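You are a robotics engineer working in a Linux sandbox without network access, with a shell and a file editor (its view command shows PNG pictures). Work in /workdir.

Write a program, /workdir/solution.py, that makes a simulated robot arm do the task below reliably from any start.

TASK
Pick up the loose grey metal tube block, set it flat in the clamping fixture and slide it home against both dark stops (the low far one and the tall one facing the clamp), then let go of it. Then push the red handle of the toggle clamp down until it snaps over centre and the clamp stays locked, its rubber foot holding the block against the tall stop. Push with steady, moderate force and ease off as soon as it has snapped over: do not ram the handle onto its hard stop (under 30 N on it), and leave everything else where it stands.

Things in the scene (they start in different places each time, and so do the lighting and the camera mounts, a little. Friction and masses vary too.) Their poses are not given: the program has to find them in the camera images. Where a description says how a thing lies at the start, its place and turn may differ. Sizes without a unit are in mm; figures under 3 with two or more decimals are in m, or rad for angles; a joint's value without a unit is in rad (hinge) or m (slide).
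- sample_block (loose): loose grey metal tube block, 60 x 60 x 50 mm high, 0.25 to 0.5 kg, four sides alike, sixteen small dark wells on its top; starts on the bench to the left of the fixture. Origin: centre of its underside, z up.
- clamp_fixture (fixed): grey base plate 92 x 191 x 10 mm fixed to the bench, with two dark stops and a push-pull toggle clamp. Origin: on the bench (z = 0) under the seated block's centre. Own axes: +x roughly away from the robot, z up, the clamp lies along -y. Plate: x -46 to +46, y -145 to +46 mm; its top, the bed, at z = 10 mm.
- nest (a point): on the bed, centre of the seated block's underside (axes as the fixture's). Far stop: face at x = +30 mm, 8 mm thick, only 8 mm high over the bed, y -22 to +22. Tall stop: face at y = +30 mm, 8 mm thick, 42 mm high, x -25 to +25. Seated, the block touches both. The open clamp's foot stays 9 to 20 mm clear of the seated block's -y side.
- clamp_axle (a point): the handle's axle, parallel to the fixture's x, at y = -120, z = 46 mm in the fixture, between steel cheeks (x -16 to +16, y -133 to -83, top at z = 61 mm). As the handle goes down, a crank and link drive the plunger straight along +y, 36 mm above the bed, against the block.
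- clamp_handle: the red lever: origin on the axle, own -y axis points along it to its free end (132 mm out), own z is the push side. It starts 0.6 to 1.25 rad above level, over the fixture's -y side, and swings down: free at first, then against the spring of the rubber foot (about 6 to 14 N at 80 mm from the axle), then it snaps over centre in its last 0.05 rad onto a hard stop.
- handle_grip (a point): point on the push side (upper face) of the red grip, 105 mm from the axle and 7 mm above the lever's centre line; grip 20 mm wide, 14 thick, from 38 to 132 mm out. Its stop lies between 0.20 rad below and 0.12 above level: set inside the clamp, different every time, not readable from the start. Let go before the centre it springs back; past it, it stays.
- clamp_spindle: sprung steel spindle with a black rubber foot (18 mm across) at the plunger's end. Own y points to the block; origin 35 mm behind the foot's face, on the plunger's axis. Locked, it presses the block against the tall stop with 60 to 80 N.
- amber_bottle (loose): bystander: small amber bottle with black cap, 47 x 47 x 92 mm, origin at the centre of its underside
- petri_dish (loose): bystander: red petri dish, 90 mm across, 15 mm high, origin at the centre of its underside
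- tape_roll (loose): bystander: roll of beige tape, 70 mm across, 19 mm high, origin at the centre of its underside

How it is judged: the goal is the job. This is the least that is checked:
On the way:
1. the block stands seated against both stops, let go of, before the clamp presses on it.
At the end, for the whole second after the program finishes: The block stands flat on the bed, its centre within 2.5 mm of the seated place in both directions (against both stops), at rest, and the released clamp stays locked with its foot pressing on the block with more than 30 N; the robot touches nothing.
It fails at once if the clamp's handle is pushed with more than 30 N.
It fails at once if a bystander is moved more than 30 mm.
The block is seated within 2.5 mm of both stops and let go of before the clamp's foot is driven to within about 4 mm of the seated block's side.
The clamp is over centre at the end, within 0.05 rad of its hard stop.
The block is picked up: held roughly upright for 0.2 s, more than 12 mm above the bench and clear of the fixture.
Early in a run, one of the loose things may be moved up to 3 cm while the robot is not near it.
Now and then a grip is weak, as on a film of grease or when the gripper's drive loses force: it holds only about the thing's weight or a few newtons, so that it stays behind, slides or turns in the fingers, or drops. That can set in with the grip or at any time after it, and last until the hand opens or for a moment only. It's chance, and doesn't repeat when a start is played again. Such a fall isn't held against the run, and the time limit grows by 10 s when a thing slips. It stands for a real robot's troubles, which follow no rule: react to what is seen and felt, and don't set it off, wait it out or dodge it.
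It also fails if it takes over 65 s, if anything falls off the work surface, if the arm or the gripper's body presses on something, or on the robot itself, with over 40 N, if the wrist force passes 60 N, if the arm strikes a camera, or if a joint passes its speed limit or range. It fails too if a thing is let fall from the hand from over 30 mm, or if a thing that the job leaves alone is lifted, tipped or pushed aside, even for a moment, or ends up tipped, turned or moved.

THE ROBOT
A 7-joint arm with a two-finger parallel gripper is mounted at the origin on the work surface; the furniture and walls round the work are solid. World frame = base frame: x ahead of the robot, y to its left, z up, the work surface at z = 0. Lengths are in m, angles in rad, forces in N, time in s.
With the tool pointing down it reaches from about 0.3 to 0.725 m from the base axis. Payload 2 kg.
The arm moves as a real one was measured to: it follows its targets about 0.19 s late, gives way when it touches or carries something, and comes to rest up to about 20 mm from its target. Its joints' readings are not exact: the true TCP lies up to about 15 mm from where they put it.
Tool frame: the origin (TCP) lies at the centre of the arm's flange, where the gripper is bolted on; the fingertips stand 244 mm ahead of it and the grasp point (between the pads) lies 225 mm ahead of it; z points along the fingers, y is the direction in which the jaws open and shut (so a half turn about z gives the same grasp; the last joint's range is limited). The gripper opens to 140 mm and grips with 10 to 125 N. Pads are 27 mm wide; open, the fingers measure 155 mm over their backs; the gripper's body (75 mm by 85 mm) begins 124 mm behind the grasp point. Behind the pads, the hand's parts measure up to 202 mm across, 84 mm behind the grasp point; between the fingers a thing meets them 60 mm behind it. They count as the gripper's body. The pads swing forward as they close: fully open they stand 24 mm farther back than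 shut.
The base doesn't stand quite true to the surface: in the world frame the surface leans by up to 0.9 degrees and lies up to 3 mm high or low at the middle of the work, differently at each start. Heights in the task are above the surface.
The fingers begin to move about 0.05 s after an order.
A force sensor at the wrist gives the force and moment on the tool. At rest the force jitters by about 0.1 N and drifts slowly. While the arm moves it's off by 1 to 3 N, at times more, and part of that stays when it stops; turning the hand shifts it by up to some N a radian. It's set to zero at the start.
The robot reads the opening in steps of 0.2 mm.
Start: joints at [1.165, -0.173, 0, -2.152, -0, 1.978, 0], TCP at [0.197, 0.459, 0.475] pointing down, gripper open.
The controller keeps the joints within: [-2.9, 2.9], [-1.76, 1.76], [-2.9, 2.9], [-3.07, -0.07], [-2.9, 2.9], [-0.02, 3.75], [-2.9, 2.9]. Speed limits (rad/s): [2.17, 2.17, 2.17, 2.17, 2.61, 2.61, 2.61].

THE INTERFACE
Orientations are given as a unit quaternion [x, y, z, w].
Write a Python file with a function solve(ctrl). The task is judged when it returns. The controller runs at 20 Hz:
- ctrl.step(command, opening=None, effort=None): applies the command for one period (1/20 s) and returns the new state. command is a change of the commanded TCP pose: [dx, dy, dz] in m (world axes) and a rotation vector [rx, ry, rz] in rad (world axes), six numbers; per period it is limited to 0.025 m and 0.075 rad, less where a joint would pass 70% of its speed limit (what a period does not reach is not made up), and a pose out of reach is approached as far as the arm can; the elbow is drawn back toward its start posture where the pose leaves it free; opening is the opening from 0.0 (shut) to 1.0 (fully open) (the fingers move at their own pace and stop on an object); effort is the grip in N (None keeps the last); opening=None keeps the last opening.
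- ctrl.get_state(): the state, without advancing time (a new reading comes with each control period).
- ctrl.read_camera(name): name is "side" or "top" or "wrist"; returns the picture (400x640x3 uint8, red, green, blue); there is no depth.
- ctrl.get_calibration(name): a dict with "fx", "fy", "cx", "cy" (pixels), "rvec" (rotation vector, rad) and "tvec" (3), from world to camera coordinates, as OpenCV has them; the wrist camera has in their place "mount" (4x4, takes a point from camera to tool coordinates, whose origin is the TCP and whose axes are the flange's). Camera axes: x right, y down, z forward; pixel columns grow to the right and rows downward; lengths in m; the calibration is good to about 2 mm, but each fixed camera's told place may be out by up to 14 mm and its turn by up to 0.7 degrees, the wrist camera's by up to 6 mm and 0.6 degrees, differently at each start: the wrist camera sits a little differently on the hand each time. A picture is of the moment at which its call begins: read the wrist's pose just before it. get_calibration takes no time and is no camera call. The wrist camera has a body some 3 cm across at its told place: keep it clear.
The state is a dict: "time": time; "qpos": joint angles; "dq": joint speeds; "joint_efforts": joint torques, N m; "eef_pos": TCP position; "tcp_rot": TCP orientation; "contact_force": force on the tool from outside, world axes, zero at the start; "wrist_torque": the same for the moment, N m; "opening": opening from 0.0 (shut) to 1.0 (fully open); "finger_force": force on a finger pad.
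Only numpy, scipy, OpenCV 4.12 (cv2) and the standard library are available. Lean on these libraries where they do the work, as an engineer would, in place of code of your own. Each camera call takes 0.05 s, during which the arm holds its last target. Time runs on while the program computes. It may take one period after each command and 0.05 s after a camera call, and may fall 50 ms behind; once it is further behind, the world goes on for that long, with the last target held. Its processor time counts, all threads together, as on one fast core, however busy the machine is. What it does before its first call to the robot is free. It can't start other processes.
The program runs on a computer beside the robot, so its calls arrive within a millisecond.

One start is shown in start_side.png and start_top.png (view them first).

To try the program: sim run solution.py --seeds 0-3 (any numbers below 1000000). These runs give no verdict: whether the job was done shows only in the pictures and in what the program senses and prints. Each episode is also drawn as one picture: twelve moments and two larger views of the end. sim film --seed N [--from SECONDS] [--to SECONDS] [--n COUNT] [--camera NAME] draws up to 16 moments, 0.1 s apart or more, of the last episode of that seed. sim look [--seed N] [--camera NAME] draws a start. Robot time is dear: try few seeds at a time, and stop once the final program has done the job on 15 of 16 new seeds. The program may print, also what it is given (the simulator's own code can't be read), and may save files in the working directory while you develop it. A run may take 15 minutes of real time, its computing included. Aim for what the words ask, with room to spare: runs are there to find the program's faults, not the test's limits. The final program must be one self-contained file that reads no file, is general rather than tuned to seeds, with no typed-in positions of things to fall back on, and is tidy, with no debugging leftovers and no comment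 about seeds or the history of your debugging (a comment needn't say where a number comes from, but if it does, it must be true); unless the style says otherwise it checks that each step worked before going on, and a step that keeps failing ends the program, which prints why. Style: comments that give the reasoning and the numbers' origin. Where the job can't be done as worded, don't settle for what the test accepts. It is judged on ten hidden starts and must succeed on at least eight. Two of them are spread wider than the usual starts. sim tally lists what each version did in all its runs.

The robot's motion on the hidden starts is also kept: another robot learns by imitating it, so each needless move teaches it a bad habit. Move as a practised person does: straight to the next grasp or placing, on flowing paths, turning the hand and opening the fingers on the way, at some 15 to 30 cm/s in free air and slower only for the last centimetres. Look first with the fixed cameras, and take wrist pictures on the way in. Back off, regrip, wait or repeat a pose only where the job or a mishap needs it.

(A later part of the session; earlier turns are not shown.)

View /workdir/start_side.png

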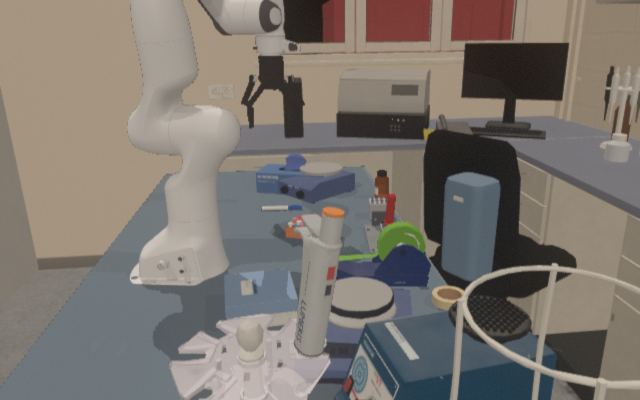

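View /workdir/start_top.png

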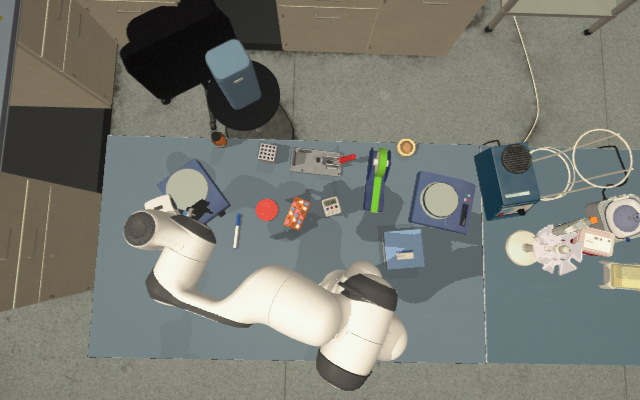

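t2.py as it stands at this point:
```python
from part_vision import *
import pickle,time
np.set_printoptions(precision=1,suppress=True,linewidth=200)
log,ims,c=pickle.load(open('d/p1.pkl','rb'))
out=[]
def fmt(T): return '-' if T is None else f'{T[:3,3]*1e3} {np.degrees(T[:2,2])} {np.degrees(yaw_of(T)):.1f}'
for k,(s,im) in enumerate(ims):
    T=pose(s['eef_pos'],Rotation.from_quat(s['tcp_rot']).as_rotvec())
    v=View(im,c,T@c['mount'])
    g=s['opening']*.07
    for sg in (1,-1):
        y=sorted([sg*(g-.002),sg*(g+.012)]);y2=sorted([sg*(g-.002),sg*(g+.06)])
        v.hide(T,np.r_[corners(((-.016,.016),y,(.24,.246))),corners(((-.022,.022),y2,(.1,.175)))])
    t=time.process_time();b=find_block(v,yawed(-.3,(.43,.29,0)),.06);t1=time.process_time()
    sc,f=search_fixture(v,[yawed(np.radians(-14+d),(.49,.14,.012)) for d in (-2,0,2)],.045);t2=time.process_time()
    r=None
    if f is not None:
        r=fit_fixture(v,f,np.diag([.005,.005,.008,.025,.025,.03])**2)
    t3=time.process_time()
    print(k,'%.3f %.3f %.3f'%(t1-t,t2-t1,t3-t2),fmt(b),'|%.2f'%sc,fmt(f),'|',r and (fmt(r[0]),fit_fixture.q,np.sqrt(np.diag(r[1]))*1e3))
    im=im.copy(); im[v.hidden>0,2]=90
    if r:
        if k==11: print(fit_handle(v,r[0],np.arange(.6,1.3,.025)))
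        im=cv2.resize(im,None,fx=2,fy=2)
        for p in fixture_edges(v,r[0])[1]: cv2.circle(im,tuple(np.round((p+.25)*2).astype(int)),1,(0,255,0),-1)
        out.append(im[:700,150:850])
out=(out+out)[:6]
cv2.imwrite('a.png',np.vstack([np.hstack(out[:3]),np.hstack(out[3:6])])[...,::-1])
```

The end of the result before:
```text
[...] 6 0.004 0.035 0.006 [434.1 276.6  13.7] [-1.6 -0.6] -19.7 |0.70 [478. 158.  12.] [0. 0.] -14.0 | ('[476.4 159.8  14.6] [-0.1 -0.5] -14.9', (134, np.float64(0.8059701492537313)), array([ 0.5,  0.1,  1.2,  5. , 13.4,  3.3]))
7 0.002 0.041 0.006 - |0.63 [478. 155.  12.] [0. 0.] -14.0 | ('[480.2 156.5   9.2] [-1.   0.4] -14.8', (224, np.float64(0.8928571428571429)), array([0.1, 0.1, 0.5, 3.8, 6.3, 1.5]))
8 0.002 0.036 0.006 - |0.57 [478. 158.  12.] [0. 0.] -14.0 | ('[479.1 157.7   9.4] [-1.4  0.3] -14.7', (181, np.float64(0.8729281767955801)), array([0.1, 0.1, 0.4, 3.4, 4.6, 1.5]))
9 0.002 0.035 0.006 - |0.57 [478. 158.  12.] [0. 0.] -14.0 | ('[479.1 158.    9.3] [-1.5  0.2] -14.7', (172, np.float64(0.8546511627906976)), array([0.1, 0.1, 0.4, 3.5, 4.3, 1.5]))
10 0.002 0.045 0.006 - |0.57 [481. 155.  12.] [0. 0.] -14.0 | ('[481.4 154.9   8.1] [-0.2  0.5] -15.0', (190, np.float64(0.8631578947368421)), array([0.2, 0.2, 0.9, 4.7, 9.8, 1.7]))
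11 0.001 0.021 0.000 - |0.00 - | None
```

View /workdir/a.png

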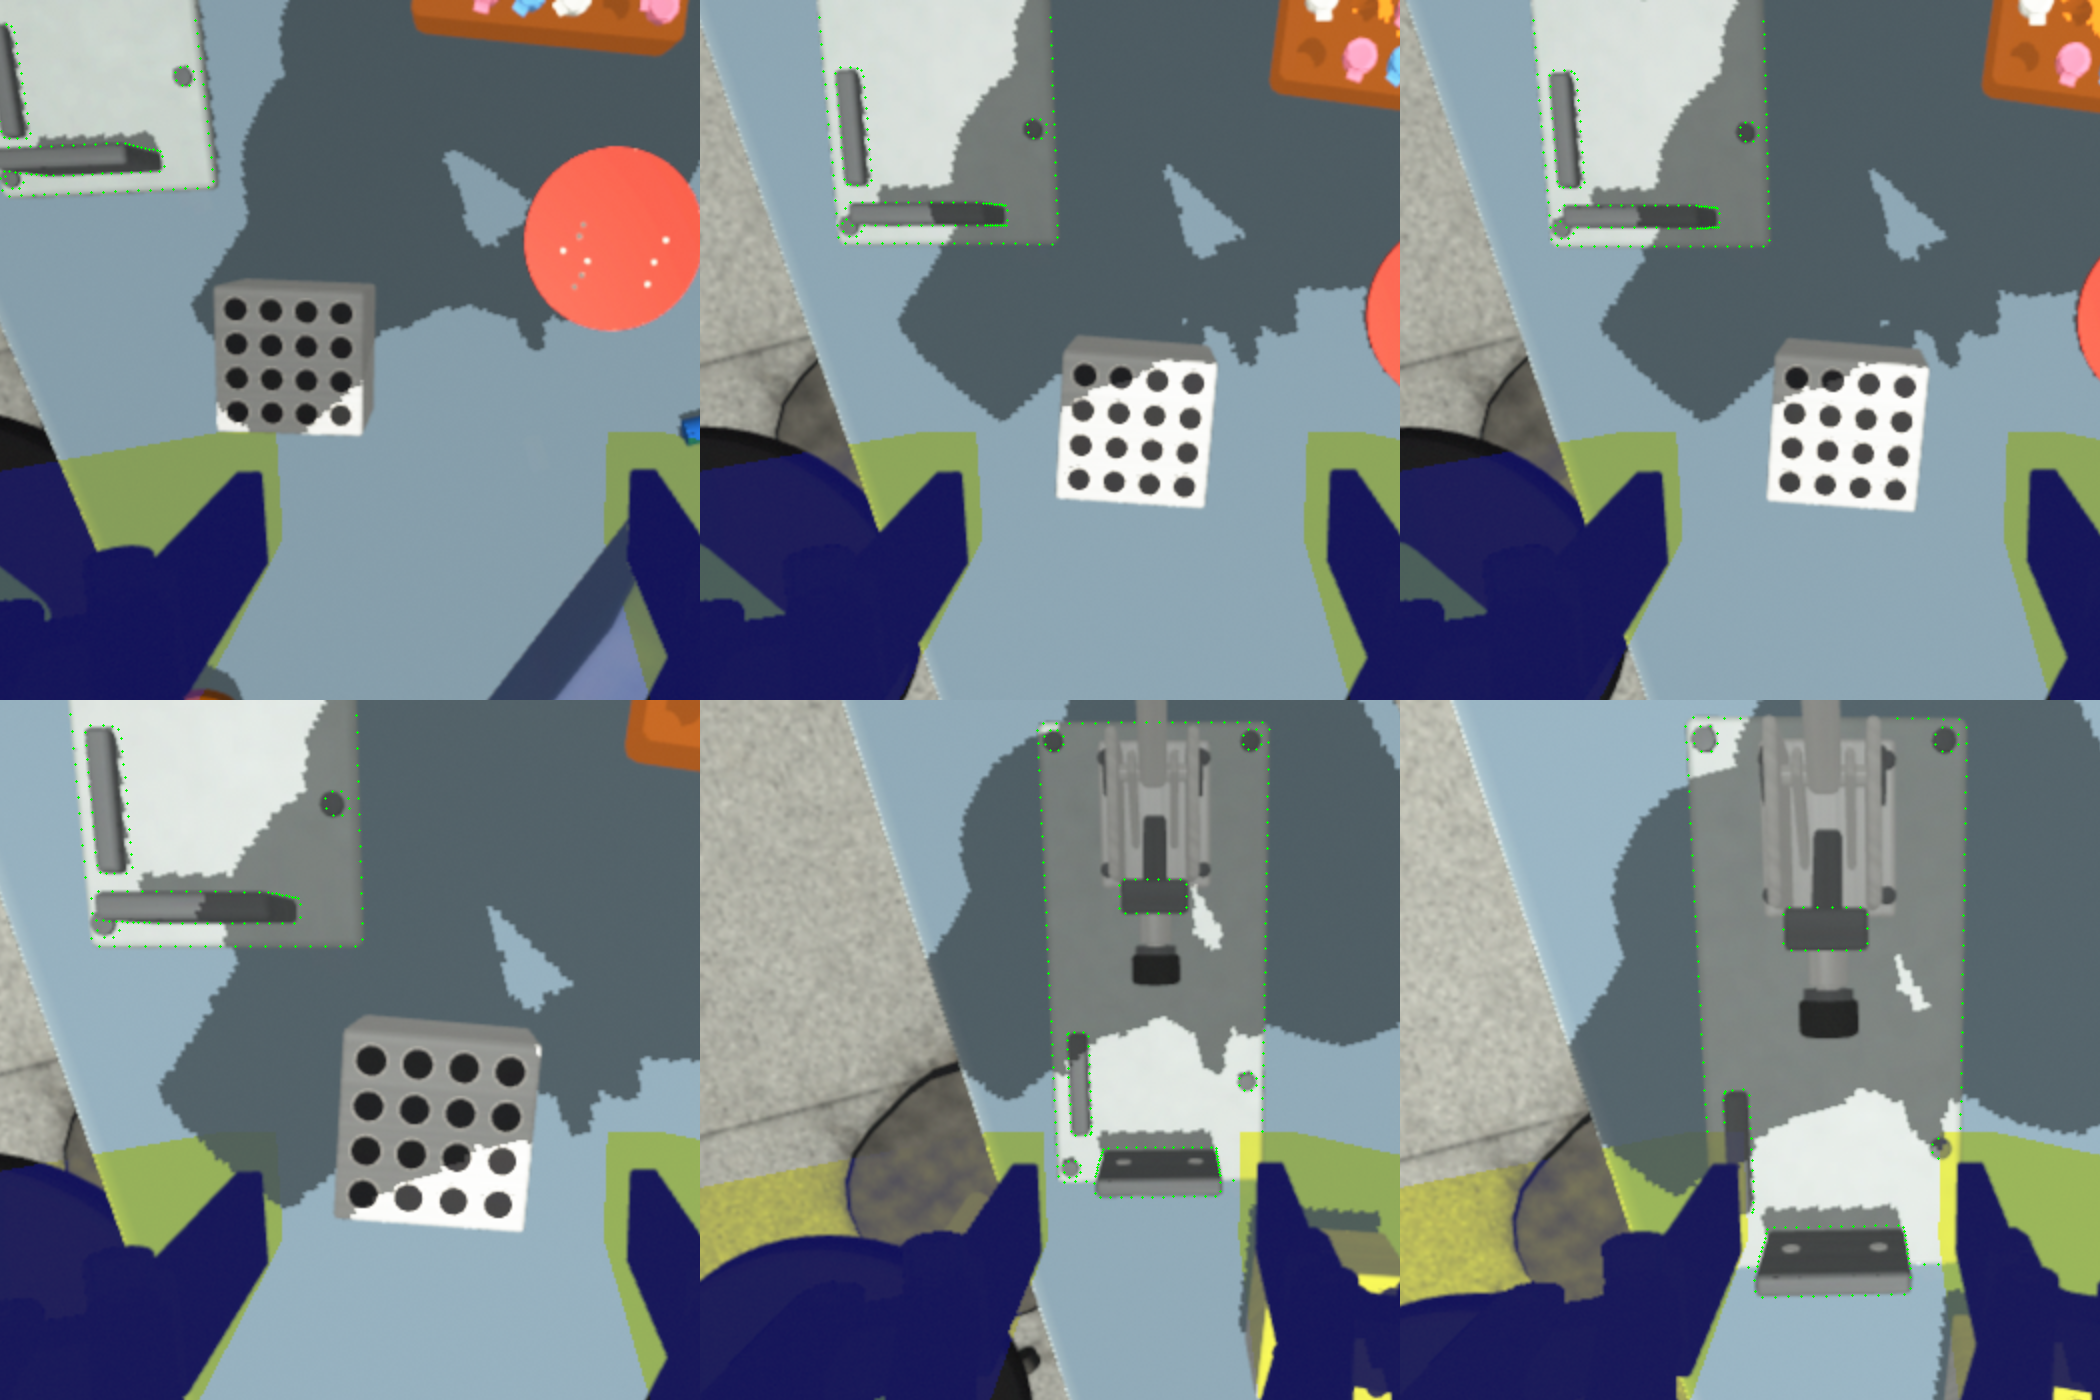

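```bash
cd /workdir; sed -i '/^from scipy.interpolate/d' part_vision.py; cat > part_motion.py <<'E'


# =========================================================================== motion

PERIOD = 0.05
UP = np.array([0.0, 0.0, 1.0])
# The hand over a block or the fixture: fingers down, jaws along the thing's x, camera on its -y side.
HAND_DOWN = yawed(np.pi / 2) @ pose(rotvec=(np.pi, 0, 0))


class Arm:
    """Leads the hand (the tool frame, moved to the grasp point) along targets.

    Joint friction and load leave the arm millimetres and a degree off its command.  A trim on
    the command integrates the gap between where the hand is and where its lag alone would put it.
    """
    LAG = np.array([0, 0.08, 0.17, 0.22, 0.20, 0.15, 0.11, 0.07])  # weights by age; mean 0.19 s
    TRIM_GAIN = 0.12  # per period: about half of what would ring with that lag

    def __init__(self, ctrl):
        self.ctrl = ctrl
        self.wrist = ctrl.get_calibration("wrist")
        self._read(ctrl.get_state())
        self.target, self.command = self.hand.copy(), self.flange.copy()
        self.history = deque([self.target] * len(self.LAG), len(self.LAG))
        self.trim, self.error = np.zeros(6), np.zeros(6)
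        self.sent = self.time - PERIOD

    def _read(self, state):
        self.time, self.force = state["time"], np.array(state["contact_force"])
        self.gap, self.squeeze = state["opening"] * MAX_OPENING, state["finger_force"]
        self.flange = pose(state["eef_pos"], Rotation.from_quat(state["tcp_rot"]).as_rotvec())
        self.hand = self.flange @ pose((0, 0, GRASP_POINT))

    @property
    def elapsed(self):
        """Time that the next target must cover: a picture costs a period without a command."""
        return float(np.clip(self.time - self.sent, PERIOD, 2 * PERIOD))

    def step(self, target=None, gap=None, effort=None, trimmed=np.eye(3)):
        """One period.  `trimmed` projects onto the directions that are free of contact."""
        for _ in range(round(self.elapsed / PERIOD) - 1):
            self.history.appendleft(self.target)
        self.target = self.target if target is None else target
        self.history.appendleft(self.target)
        wanted = self.target @ pose((0, 0, -GRASP_POINT))
        wanted[:3, :3] = pose(rotvec=self.trim[3:])[:3, :3] @ wanted[:3, :3]
        # Clipped to just under the controller's limits, so that `command` stays what it holds.
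        shift = limited(wanted[:3, 3] + self.trim[:3] - self.command[:3, 3], 0.0245)
        turn = limited(rotvec_of(wanted @ inv(self.command)), 0.07)
        self.command[:3, :3] = pose(rotvec=turn)[:3, :3] @ self.command[:3, :3]
        self.command[:3, 3] += shift
        self.sent = self.time
        self._read(self.ctrl.step(np.r_[shift, turn], None if gap is None else gap / MAX_OPENING, effort))

        past = np.array(self.history)
        self.error[:3] = self.LAG @ past[:, :3, 3] - self.hand[:3, 3]
        self.error[3:] = self.LAG @ Rotation.from_matrix(past[:, :3, :3] @ self.hand[:3, :3].T).as_rotvec()
        self.trim[:3] = limited(self.trim[:3] + self.TRIM_GAIN * trimmed @ self.error[:3], 0.03)
        if np.trace(trimmed) > 2.5:
            self.trim[3:] = limited(self.trim[3:] + 0.5 * self.TRIM_GAIN * self.error[3:], 0.05)
        self.ctrl.note(self) #DEV

    def nudge(self, shift, trimmed=np.zeros((3, 3)), **fingers):
        """One period in contact: shift the target, and let the arm give way."""
        self.step(pose(shift) @ self.target, trimmed=trimmed, **fingers)

    def look(self):
        """A wrist picture with the fingers masked out, and the hand's pose at that moment."""
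        self._read(self.ctrl.get_state())
        hand = self.hand
        view = View(self.ctrl.read_camera("wrist"), self.wrist, self.flange @ self.wrist["mount"])
        inner = self.gap / 2 - 0.003
        for side in (1, -1):  # pad and knuckle, with room for the mount's error
            tip = corners(((-0.016, 0.016), (side * inner, side * (inner + 0.016)), (0.015, 0.021)))
            knuckle = corners(((-0.022, 0.022), (side * inner, side * (inner + 0.06)), (-0.125, -0.05)))
            view.hide(hand, np.vstack([tip, knuckle]))
        self._read(self.ctrl.get_state())
        return view, hand

    def look_from_top(self):
        c = self.ctrl.get_calibration("top")
        view = View(self.ctrl.read_camera("top"), c, inv(pose(c["tvec"], c["rvec"])))
        self._read(self.ctrl.get_state())
        return view

    def travel(self, route, radii, speed=0.25, start_speed=0.0, end_speed=0.0,
               turning=(0.0, 0.75), gate=None, **fingers):
        """Follow a rounded path, yielding the distance left after each period so that the caller
        can look, feel or break off.

        route() gives the corners and the goal pose.  It is asked anew each period, so the path
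        bends smoothly to fresh measurements.  The hand turns within the share `turning` of the way.
        gate = (distance, tolerance): stop that far short of the goal until the hand runs true.
        """
        start, (via, goal) = self.target, route()
        points, turn = np.array([*via, goal[:3, 3]]), rotvec_of(goal @ inv(start))
        progress, v, waited = 0.0, start_speed, 0.0
        while True:
            via, goal = route()
            dt, pending = self.elapsed, np.array([*via, goal[:3, 3]]) - points
            points = points + [limited(0.4 * p, 0.12 * dt) for p in pending]
            turn = turn + limited(0.4 * (rotvec_of(goal @ inv(start)) - turn), 0.5 * dt)
            path, length, allowed = rounded_path([start[:3, 3], *points], radii, speed, end_speed)
            index = np.arange(len(path))
            s = np.interp(progress, index, length)
            v = min(v + ACCELERATION * dt, np.interp(s + v * dt / 2, length, allowed))
            turn_from, turn_to = np.array(turning) * length[-1]
            if turn_from <= s < turn_to:  # keeps the turn under about 1.2 rad/s
                v = min(v, 0.8 * (turn_to - turn_from) / (np.linalg.norm(turn) + 1e-6))
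            v, end = max(v, 0.01), length[-1]
            if gate and s <= end - gate[0] + 1e-4:
                astray = np.linalg.norm((pending[-1] + self.error[:3])[:2])
                if astray > gate[1] and waited < 1.5:
                    end -= gate[0]
                    v = min(v, np.sqrt(2 * ACCELERATION * max(0.0, end - s)))
                    waited += dt * (v < 0.02)
            s = max(s, min(s + v * dt, end))
            progress = np.interp(s, length, index)
            share = np.clip((s - turn_from) / (turn_to - turn_from), 0, 1)
            target = pose(rotvec=turn * share ** 2 * (3 - 2 * share)) @ start
            target[:3, 3] = [np.interp(progress, index, axis) for axis in path.T]
            self.step(target, **fingers)
            yield length[-1] - s
            if s >= length[-1] - 1e-5:
                return


ACCELERATION = 0.6  # m/s2: a small share of gravity, so the grip's load hardly changes


def rounded_path(points, radii, speed, end_speed):
    """A polyline with parabolic corners: samples, distance along it, and the speed allowed at
    each sample by the bends and by the braking to come."""
    t = np.linspace(0, 1, 11)[1:, None]
    path, limits = [points[0][None]], [[speed]]
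    for corner, after, radius, room in zip(points[1:], points[2:], radii, [0.6] * (len(radii) - 1) + [1.0]):
        here = path[-1][-1]
        a = corner + limited(0.95 * (here - corner), radius)
        b = corner + limited(0.95 * room * (after - corner), radius)
        path += [here + t * (a - here), (1 - t) ** 2 * a + 2 * t * (1 - t) * corner + t ** 2 * b]
        velocity = 2 * ((1 - t) * (corner - a) + t * (b - corner))
        bend = np.linalg.norm(np.cross(velocity, 2 * (a - 2 * corner + b)), axis=1) + 1e-12
        in_bend = np.sqrt(1.5 * ACCELERATION * np.linalg.norm(velocity, axis=1) ** 3 / bend)
        limits += [np.full(len(t), speed), np.clip(in_bend, 0.04, speed)]
    path = np.vstack(path + [path[-1][-1] + t * (points[-1] - path[-1][-1])])
    limits = np.concatenate(limits + [np.full(len(t) - 1, speed), [end_speed]])
    length = np.r_[0, np.cumsum(np.linalg.norm(np.diff(path, axis=0), axis=1) + 1e-7)]
    braking = 2 * 0.7 * ACCELERATION * length
    return path, length, np.sqrt(np.minimum.accumulate((limits ** 2 + braking)[::-1])[::-1] - braking + 1e-12)
E
cat > part_task.py <<'E'


# =========================================================================== the job

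GRIP_HEIGHT = 0.039
TIP = 0.019

class Job:
    def __init__(self, ctrl):
        self.arm = Arm(ctrl)
        self.held = None
        self.covariance = None
        self.looked = -1

    def survey(self):
        view = self.arm.look_from_top()
        self.block = find_block_from_top(view)
        self.fixture, self.handle_angle = find_fixture_from_top(view)
        dbg('top', fmt(self.block), fmt(self.fixture), self.handle_angle)

    def observe(self, every=0.25):
        arm = self.arm
        if arm.time - self.looked < every - 0.01:
            return
        self.looked = arm.time
        view, hand = arm.look()
        guess = self.block if self.held is None else hand @ self.held
        block = find_block(view, guess, 0.06)
        if block is not None:
            self.block = guess = block
            if self.held is not None:
                self.held = inv(hand) @ block
        view.hide(guess, corners(BLOCK, 0.002))
        if self.covariance is None:
            if self.held is None and block is not None:
                self.fixture[2, 3] = block[2, 3]
            if len(fixture_edges(view, self.fixture)[0]) > 90:
                score, f = search_fixture(view, [self.fixture @ yawed(a) for a in (-0.035, 0, 0.035)], 0.045)
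                dbg('search', score)
                if score > 0.4:
                    r = fit_fixture(view, f, np.diag([.005, .005, .008, .025, .025, .03]) ** 2)
                    if r: self.fixture, self.covariance = r
        else:
            r = fit_fixture(view, self.fixture, self.covariance + np.diag([.0015] * 3 + [.003] * 3) ** 2)
            if r: self.fixture, self.covariance = r
        dbg('%.2f' % arm.time, 'B', fmt(block), 'inhand', fmt(inv(HAND_DOWN) @ np.eye(4) @ inv(hand) @ guess), 'F', fmt(self.fixture), getattr(fit_fixture,'q',0), 'rel', fmt(inv(self.fixture) @ guess), 'H', fit_handle(view, self.fixture, np.arange(-.3, 1.4, .05)) if self.held is None and arm.gap < .02 else '')

    def run(self):
        arm = self.arm
        self.survey()
        def route():
            goal = self.block @ pose((0, 0, GRIP_HEIGHT)) @ HAND_DOWN
            return [goal[:3, 3] + 0.13 * UP], goal
        for left in arm.travel(route, [0.08], gate=(0.045, 0.005), gap=0.088):
            self.observe()
        for i in range(4): arm.step()
        for i in range(10): arm.step(gap=0, effort=70, trimmed=np.zeros((3,3)))
        self.held = inv(arm.hand) @ self.block
        self.observe(0)
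        start = arm.target[:3, 3]
        def route():
            goal = self.fixture @ pose((-0.006, -0.005, BED + 0.004)) @ inv(self.held)
            over = goal[:3, 3] + 0.064 * self.fixture[:3, 2]
            return [np.r_[start[:2], over[2]], over], goal
        for left in arm.travel(route, [0.05, 0.022], end_speed=0.02, turning=(0.12, 0.72), gate=(0.046, 0.002)):
            self.observe()
        axes = self.fixture[:3, :3]
        base = []
        for i in range(60):
            if i < 3: base.append(arm.force)
            elif (arm.force - np.mean(base, 0))[2] > 3: break
            arm.nudge(axes @ (0, 0, -0.001), np.diag([1., 1, 0]))
        base = np.mean(base, 0)
        dbg('touch', arm.time)
        self.observe(0)
        for i in range(50):
            f = (arm.force - base) @ axes
            v = np.clip(0.004 * (np.array([7, 7, -3]) + f), -0.02, 0.02)
            arm.nudge(axes @ v * PERIOD)
            if i % 8 == 7: self.observe(0)
        dbg('relax', arm.time)
        for i in range(16):
            f = (arm.force - base) @ axes
            v = np.clip(0.004 * (np.array([1, 1, -3]) + f), -0.02, 0.02)
            arm.nudge(axes @ v * PERIOD)
        self.observe(0)
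        self.held = None
        for i in range(6): arm.nudge((0, 0, 0), gap=0.08)
        self.observe(0)
        arm.target = arm.hand.copy(); arm.history.extend([arm.target] * 8)
        arm.trim[:3] = arm.command[:3, 3] - arm.flange[:3, 3]
        start = arm.target[:3, 3]
        def at(a):
            corner = apply(handle_pose(a), (0, -0.108, 0.007))
            return self.fixture @ pose(corner + (0, 0.011, TIP)) @ HAND_DOWN
        a = self.handle_angle + 0.2
        def route():
            goal = at(a)
            return [np.r_[start[:2], goal[2, 3] + 0.01]], goal
        for left in arm.travel(route, [0.09]):
            self.observe()
            if arm.hand[2, 3] > start[2] + 0.04: arm.ctrl.pending = 0
        for i in range(6): arm.step()
        self.observe(0)
        base = arm.force
        dbg('push', arm.time)
        lat = np.outer(axes[:, 0], axes[:, 0])
        while a > -0.6:
            a -= (0.6 if a > 0.5 else 0.2) * PERIOD
            arm.step(at(a), trimmed=lat)
            c = apply(inv(self.fixture) @ arm.hand, (-0.011, 0, TIP)) - AXLE
            f = (arm.force - base) @ axes
            dbg('%.2f a %.3f meas %.3f r %.1f x %.1f' % (arm.time, a, np.arctan2(c[2], -c[1]) - .065, np.hypot(c[1], c[2]) * 1e3, c[0] * 1e3), f)
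            if np.linalg.norm(f) > 19: break
        start = arm.target
        for left in arm.travel(lambda: ([], pose((0, 0, 0.07)) @ start), []):
            self.observe()
        for i in range(6): arm.step()
        self.observe(0)


def solve(ctrl):
    Job(ctrl).run()
E
cat > part_dev.py <<'E'


import pickle, time as _time, os
np.set_printoptions(precision=1, suppress=True, linewidth=250, legacy='1.25')
_L = []
def dbg(*a): _L.append(' '.join(str(x) for x in a))
def fmt(T): return '-' if T is None else f'{T[:3,3]*1e3} {np.degrees(T[:2,2])} {np.degrees(yaw_of(T)):.1f}'
class Rec:
    def __init__(s, c): s.c = c; s.log = []; s.ims = []; s.pending = None
    def get_state(s): return s.c.get_state()
    def get_calibration(s, n): return s.c.get_calibration(n)
    def read_camera(s, n):
        st = s.c.get_state(); im = s.c.read_camera(n); s.ims.append((n, st, im)); return im
    def step(s, cmd, opening=None, effort=None):
        if s.pending is not None: opening = s.pending; s.pending = None
        s.st = s.c.step(cmd, opening, effort); return s.st
    def note(s, a): s.log.append(dict(s=s.st, hand=a.hand, target=a.target, trim=a.trim.copy(), err=a.error.copy()))
_solve = solve
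def solve(ctrl):
    r = Rec(ctrl); cal = {n: ctrl.get_calibration(n) for n in ('top', 'wrist')}
    try: _solve(r)
    finally:
        name = 'd/run_%d' % len([f for f in os.listdir('d') if f.startswith('run_') and f.endswith('.pkl')])
        while os.path.exists(name + '.pkl'): name += 'b'
        name += '_%04d' % (abs(cal['top']['tvec'][0]) * 1e6 % 10000)
        print(name, 'end %.2f' % ctrl.get_state()['time'])
        open(name + '.txt', 'w').write('\n'.join(_L)); _L.clear()
        pickle.dump((r.log, r.ims, cal), open(name + '.pkl', 'wb'))
E
cat > tr.py <<'E'
import pickle,sys,numpy as np
np.set_printoptions(precision=1,suppress=True,linewidth=250,formatter={'float':'{:6.1f}'.format})
log,ims,cal=pickle.load(open(sys.argv[1],'rb'));a,b,k=map(float,sys.argv[2:5])
for l in [l for l in log if a<=l['s']['time']<=b][::int(k)]:
    s=l['s'];print('%5.2f'%s['time'],'H',l['hand'][:3,3]*1e3,'T',l['target'][:3,3]*1e3,'e',l['err'][:3]*1e3,np.degrees(l['err'][3:]),'tr',l['trim'][:3]*1e3,'F',s['contact_force'],'%.1f %.0f'%(s['opening']*140,s['finger_force']))
E
cat part_vision.py part_motion.py part_task.py part_dev.py > dev.py; sim run dev.py --seeds 0; cat d/run_0*.txt
```

```text
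seed 0: ran (20.05 s, 0.3 s of it while the program computed)
  peaks (forces smoothed over 0.04 s; joint_speed as a share of its limit): {'wrist_N': 20.75, 'joint_speed': 0.3}
  printed:
    d/run_0_7630 end 18.68
seed 0 drawn, picture: /workdir/pics/film_3_0.png
1 run
top [430. 290.   0.] [ 0. -0.] -20.0 [475.6 153.8  -0. ] [0. 0.] -14.0 0.8750000000000004
0.38 B - inhand [ 280.6  -62.4 -248.5] [ 0.  -0.2] 3.2 F [475.6 153.8  -0. ] [0. 0.] -14.0 0 rel [-77.2 121.1   0. ] [0. 0.] -6.0 H 
0.63 B - inhand [ 275.1  -56.1 -245.3] [-0.1 -0.6] 3.7 F [475.6 153.8  -0. ] [0. 0.] -14.0 0 rel [-77.2 121.1   0. ] [0. 0.] -6.0 H 
0.88 B [433.4 294.1  18.2] [-1.7 -0.9] -20.1 inhand [ 235.5  -42.8 -212.5] [-1.7 -2.4] 3.6 F [475.6 153.8  18.2] [0. 0.] -14.0 0 rel [-74.9 125.9   0. ] [-1.4 -1.2] -6.1 H 
1.13 B [433.2 293.9  17.4] [-1.5 -0.8] -20.0 inhand [ 167.7  -33.4 -198. ] [-1.6 -1.9] 3.2 F [475.6 153.8  17.4] [0. 0.] -14.0 0 rel [-75.  125.7   0. ] [-1.3 -1.2] -6.0 H 
search 0.7022795677444473
1.38 B [434.1 293.1  15.8] [-2.1 -0.4] -20.0 inhand [ 107.9  -27.  -193.8] [-1.8 -0.5] 2.1 F [478.8 158.8  14.5] [-0.9 -0.2] -15.2 (135, 0.8074074074074075) rel [-78.4 117.9   1.6] [-1.1 -0.5] -4.7 H 
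1.63 B [433.6 293.2  15. ] [-1.8 -0.8] -19.9 inhand [  50.3  -16.9 -182.7] [-0.8  0.4] 1.0 F [479.5 158.4  12. ] [-0.9 -0.2] -15.1 (138, 0.855072463768116) rel [-79.4 118.2   3.1] [-0.8 -0.7] -4.8 H 
1.88 B [432.2 293.3  15. ] [-1.4 -0.4] -19.8 inhand [   2.9   -4.1 -139.6] [0.7 0.7] 0.5 F [478.8 159.2  10.9] [-0.9 -0.3] -15.1 (137, 0.7591240875912408) rel [-79.8 117.3   4. ] [-0.5 -0.3] -4.7 H 
2.13 B [430.9 294.5  14.1] [-1.4 -0.6] -19.7 inhand [ -6.6   4.9 -77.7] [ 0.9 -0.4] 0.1 F [478.3 160.3   9.9] [-0.8 -0.5] -15.0 (135, 0.762962962962963) rel [-80.5 117.5   3.7] [-0.6 -0.3] -4.7 H 
2.38 B [430.1 295.   13.9] [-1.4 -0.7] -19.7 inhand [ -2.6   3.5 -42.5] [ 0.7 -1.1] -0.2 F [477.8 160.7   9.8] [-0.6 -0.6] -14.9 (132, 0.7878787878787878) rel [-80.6 117.6   3.2] [-0.8 -0.3] -4.7 H 
3.18 B [429.1 295.8  13.8] [-1.5 -0.6] -19.1 inhand [ -2.3  -1.  -37.7] [ 0.2 -0.3] 0.5 F [477.7 160.5   9.7] [-0.5 -0.7] -14.8 (124, 0.7741935483870968) rel [-81.6 118.3   2.9] [-1.  -0.2] -4.2 H 
3.43 B [429.3 296.2  14.2] [-1.5 -1. ] -19.1 inhand [ -2.4  -0.8 -37.8] [ 0.3 -0.6] 0.5 F [477.9 160.6  10.1] [-0.3 -0.8] -14.8 (123, 0.7723577235772358) rel [-81.6 118.7   2.5] [-1.1 -0.5] -4.3 H 
3.68 B [428.7 298.   29.1] [-1.3 -1.3] -19.1 inhand [ -2.4  -0.8 -37.9] [ 0.3 -0.6] 0.5 F [478.2 160.4  10.5] [-0.2 -0.8] -14.8 (124, 0.7903225806451613) rel [-83.  120.6  16.8] [-0.9 -0.8] -4.3 H 
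3.93 B [438.4 277.6  77.3] [-1. -2.] -17.9 inhand [ -2.4  -0.9 -37.8] [ 0.3 -0.5] 0.5 F [477.7 159.4  12.4] [-0.2 -0.8] -14.7 (140, 0.8071428571428572) rel [-68.  105.3  63.4] [-0.4 -1.4] -3.2 H 
4.18 B [462.  212.3  96.2] [-0.5 -1.9] -16.0 inhand [ -2.5  -0.8 -37.8] [ 0.5 -0.6] 0.6 F [478.9 158.8  11.2] [-0.3 -0.8] -14.8 (139, 0.6474820143884892) rel [-29.9  48.6  84.3] [ 0.  -1.1] -1.2 H 
4.43 B [470.  158.4  89.5] [ 0.1 -1.2] -15.4 inhand [ -2.3  -0.8 -37.8] [ 0.2 -0.6] 0.5 F [479.3 158.3  11. ] [-0.2 -0.6] -14.7 (103, 0.9029126213592233) rel [-9.  -1.4 78.5] [ 0.4 -0.5] -0.8 H 
4.68 B [459.2 148.6  76.3] [ 1.1 -0.8] -15.1 inhand [ -2.4  -0.9 -37.7] [ 0.3 -0.5] 0.5 F [479.1 158.1  10.9] [-0.2 -0.4] -14.6 (110, 0.8454545454545455) rel [-16.7 -13.7  65.5] [ 1.4 -0.1] -0.5 H 
4.93 B [459.9 154.5  74. ] [ 0.8 -0.8] -14.4 inhand [ -2.4  -0.8 -37.8] [ 0.3 -0.5] 0.5 F [478.9 158.3  10.8] [-0.2 -0.3] -14.6 (108, 0.8981481481481481) rel [-17.2  -8.   63.3] [ 1.1 -0.2] 0.2 H 
5.18 B [463.4 154.8  70.9] [ 0.4 -0.8] -14.4 inhand [ -2.4  -0.8 -37.8] [ 0.3 -0.6] 0.5 F [478.9 158.4  10.6] [-0.2 -0.3] -14.6 (103, 0.883495145631068) rel [-14.   -7.   60.4] [ 0.7 -0.3] 0.2 H 
5.43 B [468.2 154.2  70. ] [ 0.3 -0.6] -14.5 inhand [ -2.4  -0.8 -37.8] [ 0.3 -0.5] 0.5 F [478.9 158.3  10.4] [-0.2 -0.2] -14.6 (100, 0.88) rel [-9.2 -6.4 59.6] [ 0.6 -0.3] 0.1 H 
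5.68 B [471.8 154.7  69.9] [ 0.2 -0.5] -14.6 inhand [ -2.4  -0.9 -37.8] [ 0.3 -0.5] 0.5 F [478.9 158.3  10.1] [-0.2 -0.2] -14.6 (94, 0.8723404255319149) rel [-5.9 -5.1 59.8] [ 0.4 -0.2] 0.0 H 
5.93 B [476.7 154.9  59.1] [-0.3 -0.4] -14.5 inhand [ -2.4  -0.9 -37.8] [ 0.3 -0.5] 0.5 F [478.7 158.6   9.8] [-0.1 -0.3] -14.6 (86, 0.8837209302325582) rel [-1.  -3.8 49.3] [-0.2 -0.1] 0.1 H 
touch 6.2333
6.28 B [481.  154.3  30.9] [-0.8  0.1] -14.4 inhand [ -2.3  -0.8 -37.7] [ 0.1 -0.6] 0.5 F [478.1 159.1   9.6] [-0.1 -0.3] -14.6 (67, 0.835820895522388) rel [ 4.  -3.8 21.3] [-0.8  0.3] 0.2 H 
6.73 B [481.9 156.3  30.8] [-1. -0.] -14.3 inhand [ -2.3  -0.9 -37.7] [ 0.2 -0.5] 0.5 F [478.1 159.2   9.7] [-0.1 -0.4] -14.6 (65, 0.8153846153846154) rel [ 4.4 -1.7 21.2] [-0.9  0.1] 0.3 H 
7.18 B [484.6 156.5  30.9] [-1.1 -0.1] -14.4 inhand [ -2.3  -0.9 -37.7] [ 0.1 -0.6] 0.5 F [478.3 159.4   9.7] [-0.2 -0.4] -14.6 (64, 0.828125) rel [ 6.8 -1.1 21.2] [-1.  0.] 0.2 H 
7.63 B [492.5 154.4  30.9] [-1.3  0. ] -14.7 inhand [ -2.3  -1.  -37.7] [ 0.1 -0.5] 0.5 F [478.4 159.4   9.5] [-0.2 -0.5] -14.6 (64, 0.828125) rel [14.9 -1.2 21.3] [-1.2  0.2] -0.1 H 
8.08 B [499.2 152.4  31. ] [-1.2  0.2] -14.7 inhand [ -2.2  -1.  -37.7] [-0.  -0.5] 0.5 F [478.6 159.4   9.3] [-0.2 -0.5] -14.6 (64, 0.859375) rel [21.8 -1.3 21.7] [-1.1  0.4] -0.1 H 
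8.53 B [506.3 150.5  31. ] [-1.   0.2] -14.6 inhand [ -2.3  -0.9 -37.8] [ 0.1 -0.5] 0.5 F [478.6 159.3   9. ] [-0.3 -0.5] -14.6 (73, 0.7945205479452054) rel [29.1 -1.3 21.9] [-0.8  0.5] -0.0 H 
8.98 B [513.4 148.6  31. ] [-1.   0.3] -14.6 inhand [ -2.3  -0.9 -37.7] [ 0.1 -0.5] 0.5 F [478.6 159.1   8.8] [-0.4 -0.4] -14.6 (74, 0.8648648648648649) rel [36.4 -1.3 22. ] [-0.7  0.5] -0.0 H 
relax 9.0833
9.93 B [518.8 146.8  31. ] [-0.8  0.2] -14.6 inhand [ -2.3  -1.  -37.7] [ 0.2 -0.5] 0.5 F [478.5 158.8   8.7] [-0.7 -0.3] -14.6 (75, 0.88) rel [42.2 -1.3 21.9] [-0.2  0.4] -0.0 H 
10.28 B [519.9 146.9  29.3] [11.8 -3.5] -13.4 inhand [ -2.8  -2.6 -40.5] [13.4 -0.6] 1.7 F [478.3 158.7   8.5] [-0.8 -0.2] -14.6 (77, 0.8961038961038961) rel [43.4 -0.9 20.3] [13.  -0.1] 1.1 H 
10.53 B [520.  147.   28.9] [14.3 -4.3] -13.3 inhand [ -4.8  -3.7 -42.5] [16.3 -0.6] 1.8 F [478.4 158.6   8.4] [-0.9 -0.1] -14.6 (80, 0.8875) rel [43.4 -0.7 19.9] [15.7 -0.2] 1.2 H 
10.78 B [531.4 144.3  24.1] [19.2 -5.6] -14.3 inhand [ -1.   -8.3 -69.7] [21.9  0. ] 0.6 F [478.7 158.2   8.1] [-1.  0.] -14.5 (97, 0.865979381443299) rel [54.8 -0.3 15.1] [20.9 -0.4] 0.1 H 
11.03 B [558.3 141.3  15.1] [10.6 -0.3] -24.8 inhand [  27.9   12.1 -139.7] [12.1  3.1] -10.2 F [479.6 156.5   7.8] [-0.9  0.3] -14.6 (190, 0.9210526315789473) rel [80.1  5.1  5.9] [11.3  2.3] -10.3 H 
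11.28 B - inhand [  40.2   71.  -173.4] [12.1  3. ] -10.3 F [480.1 155.3   7.6] [-1.   0.4] -14.5 (102, 0.8431372549019608) rel [79.3  6.1  6.1] [11.4  2.2] -10.3 H (0.8499999999999996, 0.908354288907516)
11.53 B - inhand [  70.6  135.2 -163.5] [11.   2.4] -10.0 F [480.9 155.    7.2] [-1.   0.4] -14.6 (52, 0.5961538461538461) rel [78.5  6.2  6.5] [11.3  2.2] -10.3 H (0.7999999999999996, 0.8164915117219078)
11.78 B - inhand [  91.6  159.1 -156.4] [10.4  2.2] -10.1 F [481.  154.5   7. ] [-0.9  0.4] -14.6 (41, 0.8536585365853658) rel [78.2  6.7  6.8] [11.3  2.2] -10.2 H (0.7999999999999996, 0.8072832742507251)
12.18 B - inhand [  87.9  160.  -158.6] [11.   2.5] -10.4 F [481.2 154.5   6.7] [-0.9  0.3] -14.7 (40, 0.85) rel [78.1  6.8  7.1] [11.3  2.3] -10.1 H (0.7999999999999996, 0.8030150753768844)
push 12.1833
12.23 a 1.045 meas 1.077 r 110.7 x -6.8 [-0.1  0.1  0.3]
12.28 a 1.015 meas 1.074 r 110.9 x -6.2 [-0.4  0.2  0.2]
12.33 a 0.985 meas 1.069 r 111.0 x -5.6 [-0.4  0.8  0.8]
12.38 a 0.955 meas 1.057 r 111.1 x -4.8 [-0.7  0.6  0.5]
12.43 a 0.925 meas 1.039 r 111.3 x -3.7 [-0.5  0.5  0.4]
12.48 a 0.895 meas 1.017 r 111.4 x -2.6 [0.  0.6 0.7]
12.53 a 0.865 meas 0.991 r 111.6 x -1.4 [-0.2  0.9  0.6]
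12.58 a 0.835 meas 0.963 r 111.7 x -0.2 [0.2 0.4 0.3]
12.63 a 0.805 meas 0.934 r 111.8 x 0.8 [-0.4  0.1  0.7]
12.68 a 0.775 meas 0.904 r 111.7 x 1.6 [ 0.  -0.4  0.2]
12.73 a 0.745 meas 0.874 r 111.6 x 2.1 [-0.1 -0.3  0.5]
12.78 a 0.715 meas 0.844 r 111.4 x 2.5 [-0.   0.2  0.5]
12.83 a 0.685 meas 0.815 r 111.1 x 2.6 [ 0.  -0.2  0.7]
12.88 a 0.655 meas 0.786 r 110.9 x 2.6 [-0.2 -0.   0.5]
12.93 a 0.625 meas 0.758 r 110.8 x 2.6 [ 0.3 -0.3  0.5]
12.98 a 0.595 meas 0.732 r 110.6 x 2.6 [-0.   0.1  1.5]
13.03 a 0.565 meas 0.706 r 110.6 x 2.5 [ 0.4 -0.2  1.2]
13.08 a 0.535 meas 0.680 r 110.7 x 2.5 [0.6 0.5 1.5]
13.13 a 0.505 meas 0.653 r 110.7 x 2.4 [0.1 0.1 1.4]
13.18 a 0.475 meas 0.626 r 110.7 x 2.4 [0.2 0.3 1.3]
13.23 a 0.465 meas 0.599 r 110.7 x 2.3 [0.4 0.  0.9]
13.28 a 0.455 meas 0.571 r 110.7 x 2.3 [ 0.4 -0.6  0.5]
13.33 a 0.445 meas 0.544 r 110.7 x 2.1 [ 0.1 -0.1  0.6]
13.38 a 0.435 meas 0.521 r 110.7 x 1.8 [0.4 0.  0.3]
13.43 a 0.425 meas 0.502 r 110.7 x 1.5 [-0.3  0.3  0.8]
13.48 a 0.415 meas 0.486 r 110.7 x 1.2 [-0.3  0.3  0.5]
13.53 a 0.405 meas 0.474 r 110.7 x 1.0 [0.  0.7 0.4]
13.58 a 0.395 meas 0.463 r 110.7 x 0.8 [0.4 0.3 0.6]
13.63 a 0.385 meas 0.453 r 110.8 x 0.6 [0.3 0.1 0.4]
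13.68 a 0.375 meas 0.444 r 110.9 x 0.5 [0.5 0.4 0.5]
13.73 a 0.365 meas 0.434 r 111.1 x 0.3 [0.5 0.5 0.6]
13.78 a 0.355 meas 0.425 r 111.2 x 0.2 [0.4 0.5 0.7]
13.83 a 0.345 meas 0.415 r 111.4 x 0.1 [0.  0.1 0.6]
13.88 a 0.335 meas 0.405 r 111.5 x -0.0 [0.  0.5 0.6]
13.93 a 0.325 meas 0.395 r 111.6 x -0.1 [-0.2  0.4  0.8]
13.98 a 0.315 meas 0.385 r 111.7 x -0.1 [-0.3  0.5  1.2]
14.03 a 0.305 meas 0.375 r 111.7 x -0.2 [-0.2  0.8  0.7]
14.08 a 0.295 meas 0.364 r 111.8 x -0.2 [-0.1  0.6  1. ]
14.13 a 0.285 meas 0.354 r 111.9 x -0.2 [-0.   0.6  0.6]
14.18 a 0.275 meas 0.344 r 111.9 x -0.2 [0.  0.5 0.8]
14.23 a 0.265 meas 0.334 r 112.0 x -0.3 [-0.3  0.4  0.8]
14.28 a 0.255 meas 0.323 r 112.1 x -0.3 [-0.1  0.4  0.6]
14.33 a 0.245 meas 0.313 r 112.2 x -0.3 [-0.1  0.4  0.7]
14.38 a 0.235 meas 0.303 r 112.2 x -0.3 [0.1 0.1 0.5]
14.43 a 0.225 meas 0.293 r 112.3 x -0.3 [0.1 0.1 0.2]
14.48 a 0.215 meas 0.283 r 112.4 x -0.2 [-0.1  0.3  0.8]
14.53 a 0.205 meas 0.273 r 112.5 x -0.2 [0.1 0.4 0.9]
14.58 a 0.195 meas 0.262 r 112.6 x -0.2 [-0.1  0.4  0.2]
14.63 a 0.185 meas 0.252 r 112.7 x -0.2 [-0.1 -0.   0.3]
14.68 a 0.175 meas 0.242 r 112.8 x -0.1 [-0.3  0.5  0.3]
14.73 a 0.165 meas 0.233 r 112.9 x -0.1 [-0.2  0.3  0.6]
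14.78 a 0.155 meas 0.223 r 113.0 x -0.1 [-0.2  0.5  0.7]
14.83 a 0.145 meas 0.213 r 113.1 x -0.0 [-0.4  0.2  0.5]
14.88 a 0.135 meas 0.203 r 113.2 x 0.0 [-0.1 -0.   0.3]
14.93 a 0.125 meas 0.193 r 113.3 x 0.1 [-0.   0.3  0.5]
14.98 a 0.115 meas 0.184 r 113.4 x 0.1 [-0.5  0.4  0.4]
15.03 a 0.105 meas 0.174 r 113.4 x 0.1 [-0.2  0.1  0.7]
15.08 a 0.095 meas 0.164 r 113.5 x 0.2 [-0.6  0.5  0.8]
15.13 a 0.085 meas 0.154 r 113.6 x 0.2 [-0.8  0.2  0.8]
15.18 a 0.075 meas 0.145 r 113.7 x 0.3 [-0.5  0.4  0.8]
15.23 a 0.065 meas 0.135 r 113.7 x 0.3 [0.  0.  0.7]
15.28 a 0.055 meas 0.126 r 113.8 x 0.3 [-0.1  0.2  0.8]
15.33 a 0.045 meas 0.116 r 113.8 x 0.3 [-0.3  0.3  0.6]
15.38 a 0.035 meas 0.107 r 113.8 x 0.3 [-0.3 -0.2  0.5]
15.43 a 0.025 meas 0.097 r 113.7 x 0.3 [-0.2  0.1  0.5]
15.48 a 0.015 meas 0.088 r 113.7 x 0.3 [-0.7  0.1  0.8]
15.53 a 0.005 meas 0.078 r 113.7 x 0.3 [-0.4 -0.1  0.5]
15.58 a -0.005 meas 0.069 r 113.7 x 0.3 [ 0.  -0.2  0.6]
15.63 a -0.015 meas 0.059 r 113.6 x 0.3 [0.2 0.2 0.6]
15.68 a -0.025 meas 0.050 r 113.6 x 0.3 [0.4 0.5 0.5]
15.73 a -0.035 meas 0.040 r 113.6 x 0.3 [0.4 0.5 0.9]
15.78 a -0.045 meas 0.031 r 113.6 x 0.3 [0.1 0.6 0.6]
15.83 a -0.055 meas 0.021 r 113.6 x 0.3 [-0.3  0.4  0.7]
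15.88 a -0.065 meas 0.012 r 113.5 x 0.3 [-0.3  0.3  0.8]
15.93 a -0.075 meas 0.003 r 113.5 x 0.3 [-0.4  0.6  0.7]
15.98 a -0.085 meas -0.006 r 113.5 x 0.3 [-0.4  0.6  0.7]
16.03 a -0.095 meas -0.015 r 113.5 x 0.3 [-0.1  0.2  1. ]
16.08 a -0.105 meas -0.025 r 113.5 x 0.3 [-0.1  0.2  0.8]
16.13 a -0.115 meas -0.034 r 113.5 x 0.3 [-0.5  0.1  0.8]
16.18 a -0.125 meas -0.043 r 113.5 x 0.3 [-0.3 -0.1  0.9]
16.23 a -0.135 meas -0.053 r 113.4 x 0.3 [-0.3  0.1  1. ]
16.28 a -0.145 meas -0.062 r 113.4 x 0.3 [-0.6  0.   0.9]
16.33 a -0.155 meas -0.072 r 113.4 x 0.3 [-0.6 -0.1  1.2]
16.38 a -0.165 meas -0.081 r 113.3 x 0.3 [-0.8 -0.2  1.1]
16.43 a -0.175 meas -0.091 r 113.3 x 0.2 [-0.6 -0.5  1. ]
16.48 a -0.185 meas -0.100 r 113.3 x 0.2 [-0.1  0.1  0.7]
16.53 a -0.195 meas -0.110 r 113.2 x 0.2 [-0.4  0.1  1. ]
16.58 a -0.205 meas -0.119 r 113.1 x 0.2 [-0.3  0.1  0.8]
16.63 a -0.215 meas -0.129 r 113.1 x 0.2 [-0.5  0.2  0.8]
16.68 a -0.225 meas -0.135 r 113.0 x 0.5 [-2.4 -0.8 10.1]
16.73 a -0.235 meas -0.134 r 113.1 x 0.6 [-3.6 -0.3  8.7]
16.78 a -0.245 meas -0.134 r 113.1 x 0.6 [-3.5 -0.6  8.4]
16.83 a -0.255 meas -0.134 r 113.0 x 0.6 [-3.5 -0.6  8.3]
16.88 a -0.265 meas -0.134 r 113.0 x 0.6 [-3.1 -0.8  8.5]
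16.93 a -0.275 meas -0.134 r 113.1 x 0.6 [-3.  -0.9  8.8]
16.98 a -0.285 meas -0.134 r 113.0 x 0.6 [-3.1 -0.9  9.5]
17.03 a -0.295 meas -0.135 r 113.0 x 0.6 [-3.6 -1.2 10.6]
17.08 a -0.305 meas -0.135 r 113.0 x 0.7 [-3.9 -1.3 11.7]
17.13 a -0.315 meas -0.135 r 113.0 x 0.7 [-4.3 -1.4 12.6]
17.18 a -0.325 meas -0.136 r 113.0 x 0.7 [-4.7 -1.7 13.4]
17.23 a -0.335 meas -0.136 r 113.0 x 0.8 [-4.9 -2.  14.5]
17.28 a -0.345 meas -0.136 r 113.0 x 0.8 [-5.2 -1.8 15.3]
17.33 a -0.355 meas -0.136 r 113.0 x 0.9 [-5.6 -2.2 16.1]
17.38 a -0.365 meas -0.137 r 113.0 x 0.9 [-5.7 -2.5 17.2]
17.43 a -0.375 meas -0.137 r 113.0 x 0.9 [-6.1 -2.8 17.9]
17.53 B - inhand [ 79.6 228.  -46.7] [11.8  1.3] -10.6 F [481.2 154.5   6.7] [-0.9  0.3] -14.7 (40, 0.85) rel [78.1  6.8  7.1] [11.3  2.3] -10.1 H (-0.3, 0.7926972909305064)
17.78 B - inhand [ 79.5 227.8 -46.9] [11.8  1.3] -10.6 F [481.2 154.5   6.7] [-0.9  0.3] -14.7 (40, 0.85) rel [78.1  6.8  7.1] [11.3  2.3] -10.1 H (-0.3, 0.8215130023640662)
18.03 B - inhand [ 78.5 224.9 -50.5] [11.9  1.5] -10.6 F [481.2 154.5   6.7] [-0.9  0.3] -14.7 (40, 0.85) rel [78.1  6.8  7.1] [11.3  2.3] -10.1 H (-0.3, 0.8127984718242598)
18.28 B - inhand [ 75.5 214.6 -70. ] [12.2  1.9] -11.0 F [481.2 154.5   6.7] [-0.9  0.3] -14.7 (40, 0.85) rel [78.1  6.8  7.1] [11.3  2.3] -10.1 H (-0.3, 0.7949940405244339)
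18.68 B - inhand [ 78.2 214.2 -91.5] [12.   2.1] -10.8 F [481.2 154.5   6.7] [-0.9  0.3] -14.7 (40, 0.85) rel [78.1  6.8  7.1] [11.3  2.3] -10.1 H (-0.3, 0.8341176470588235)
```

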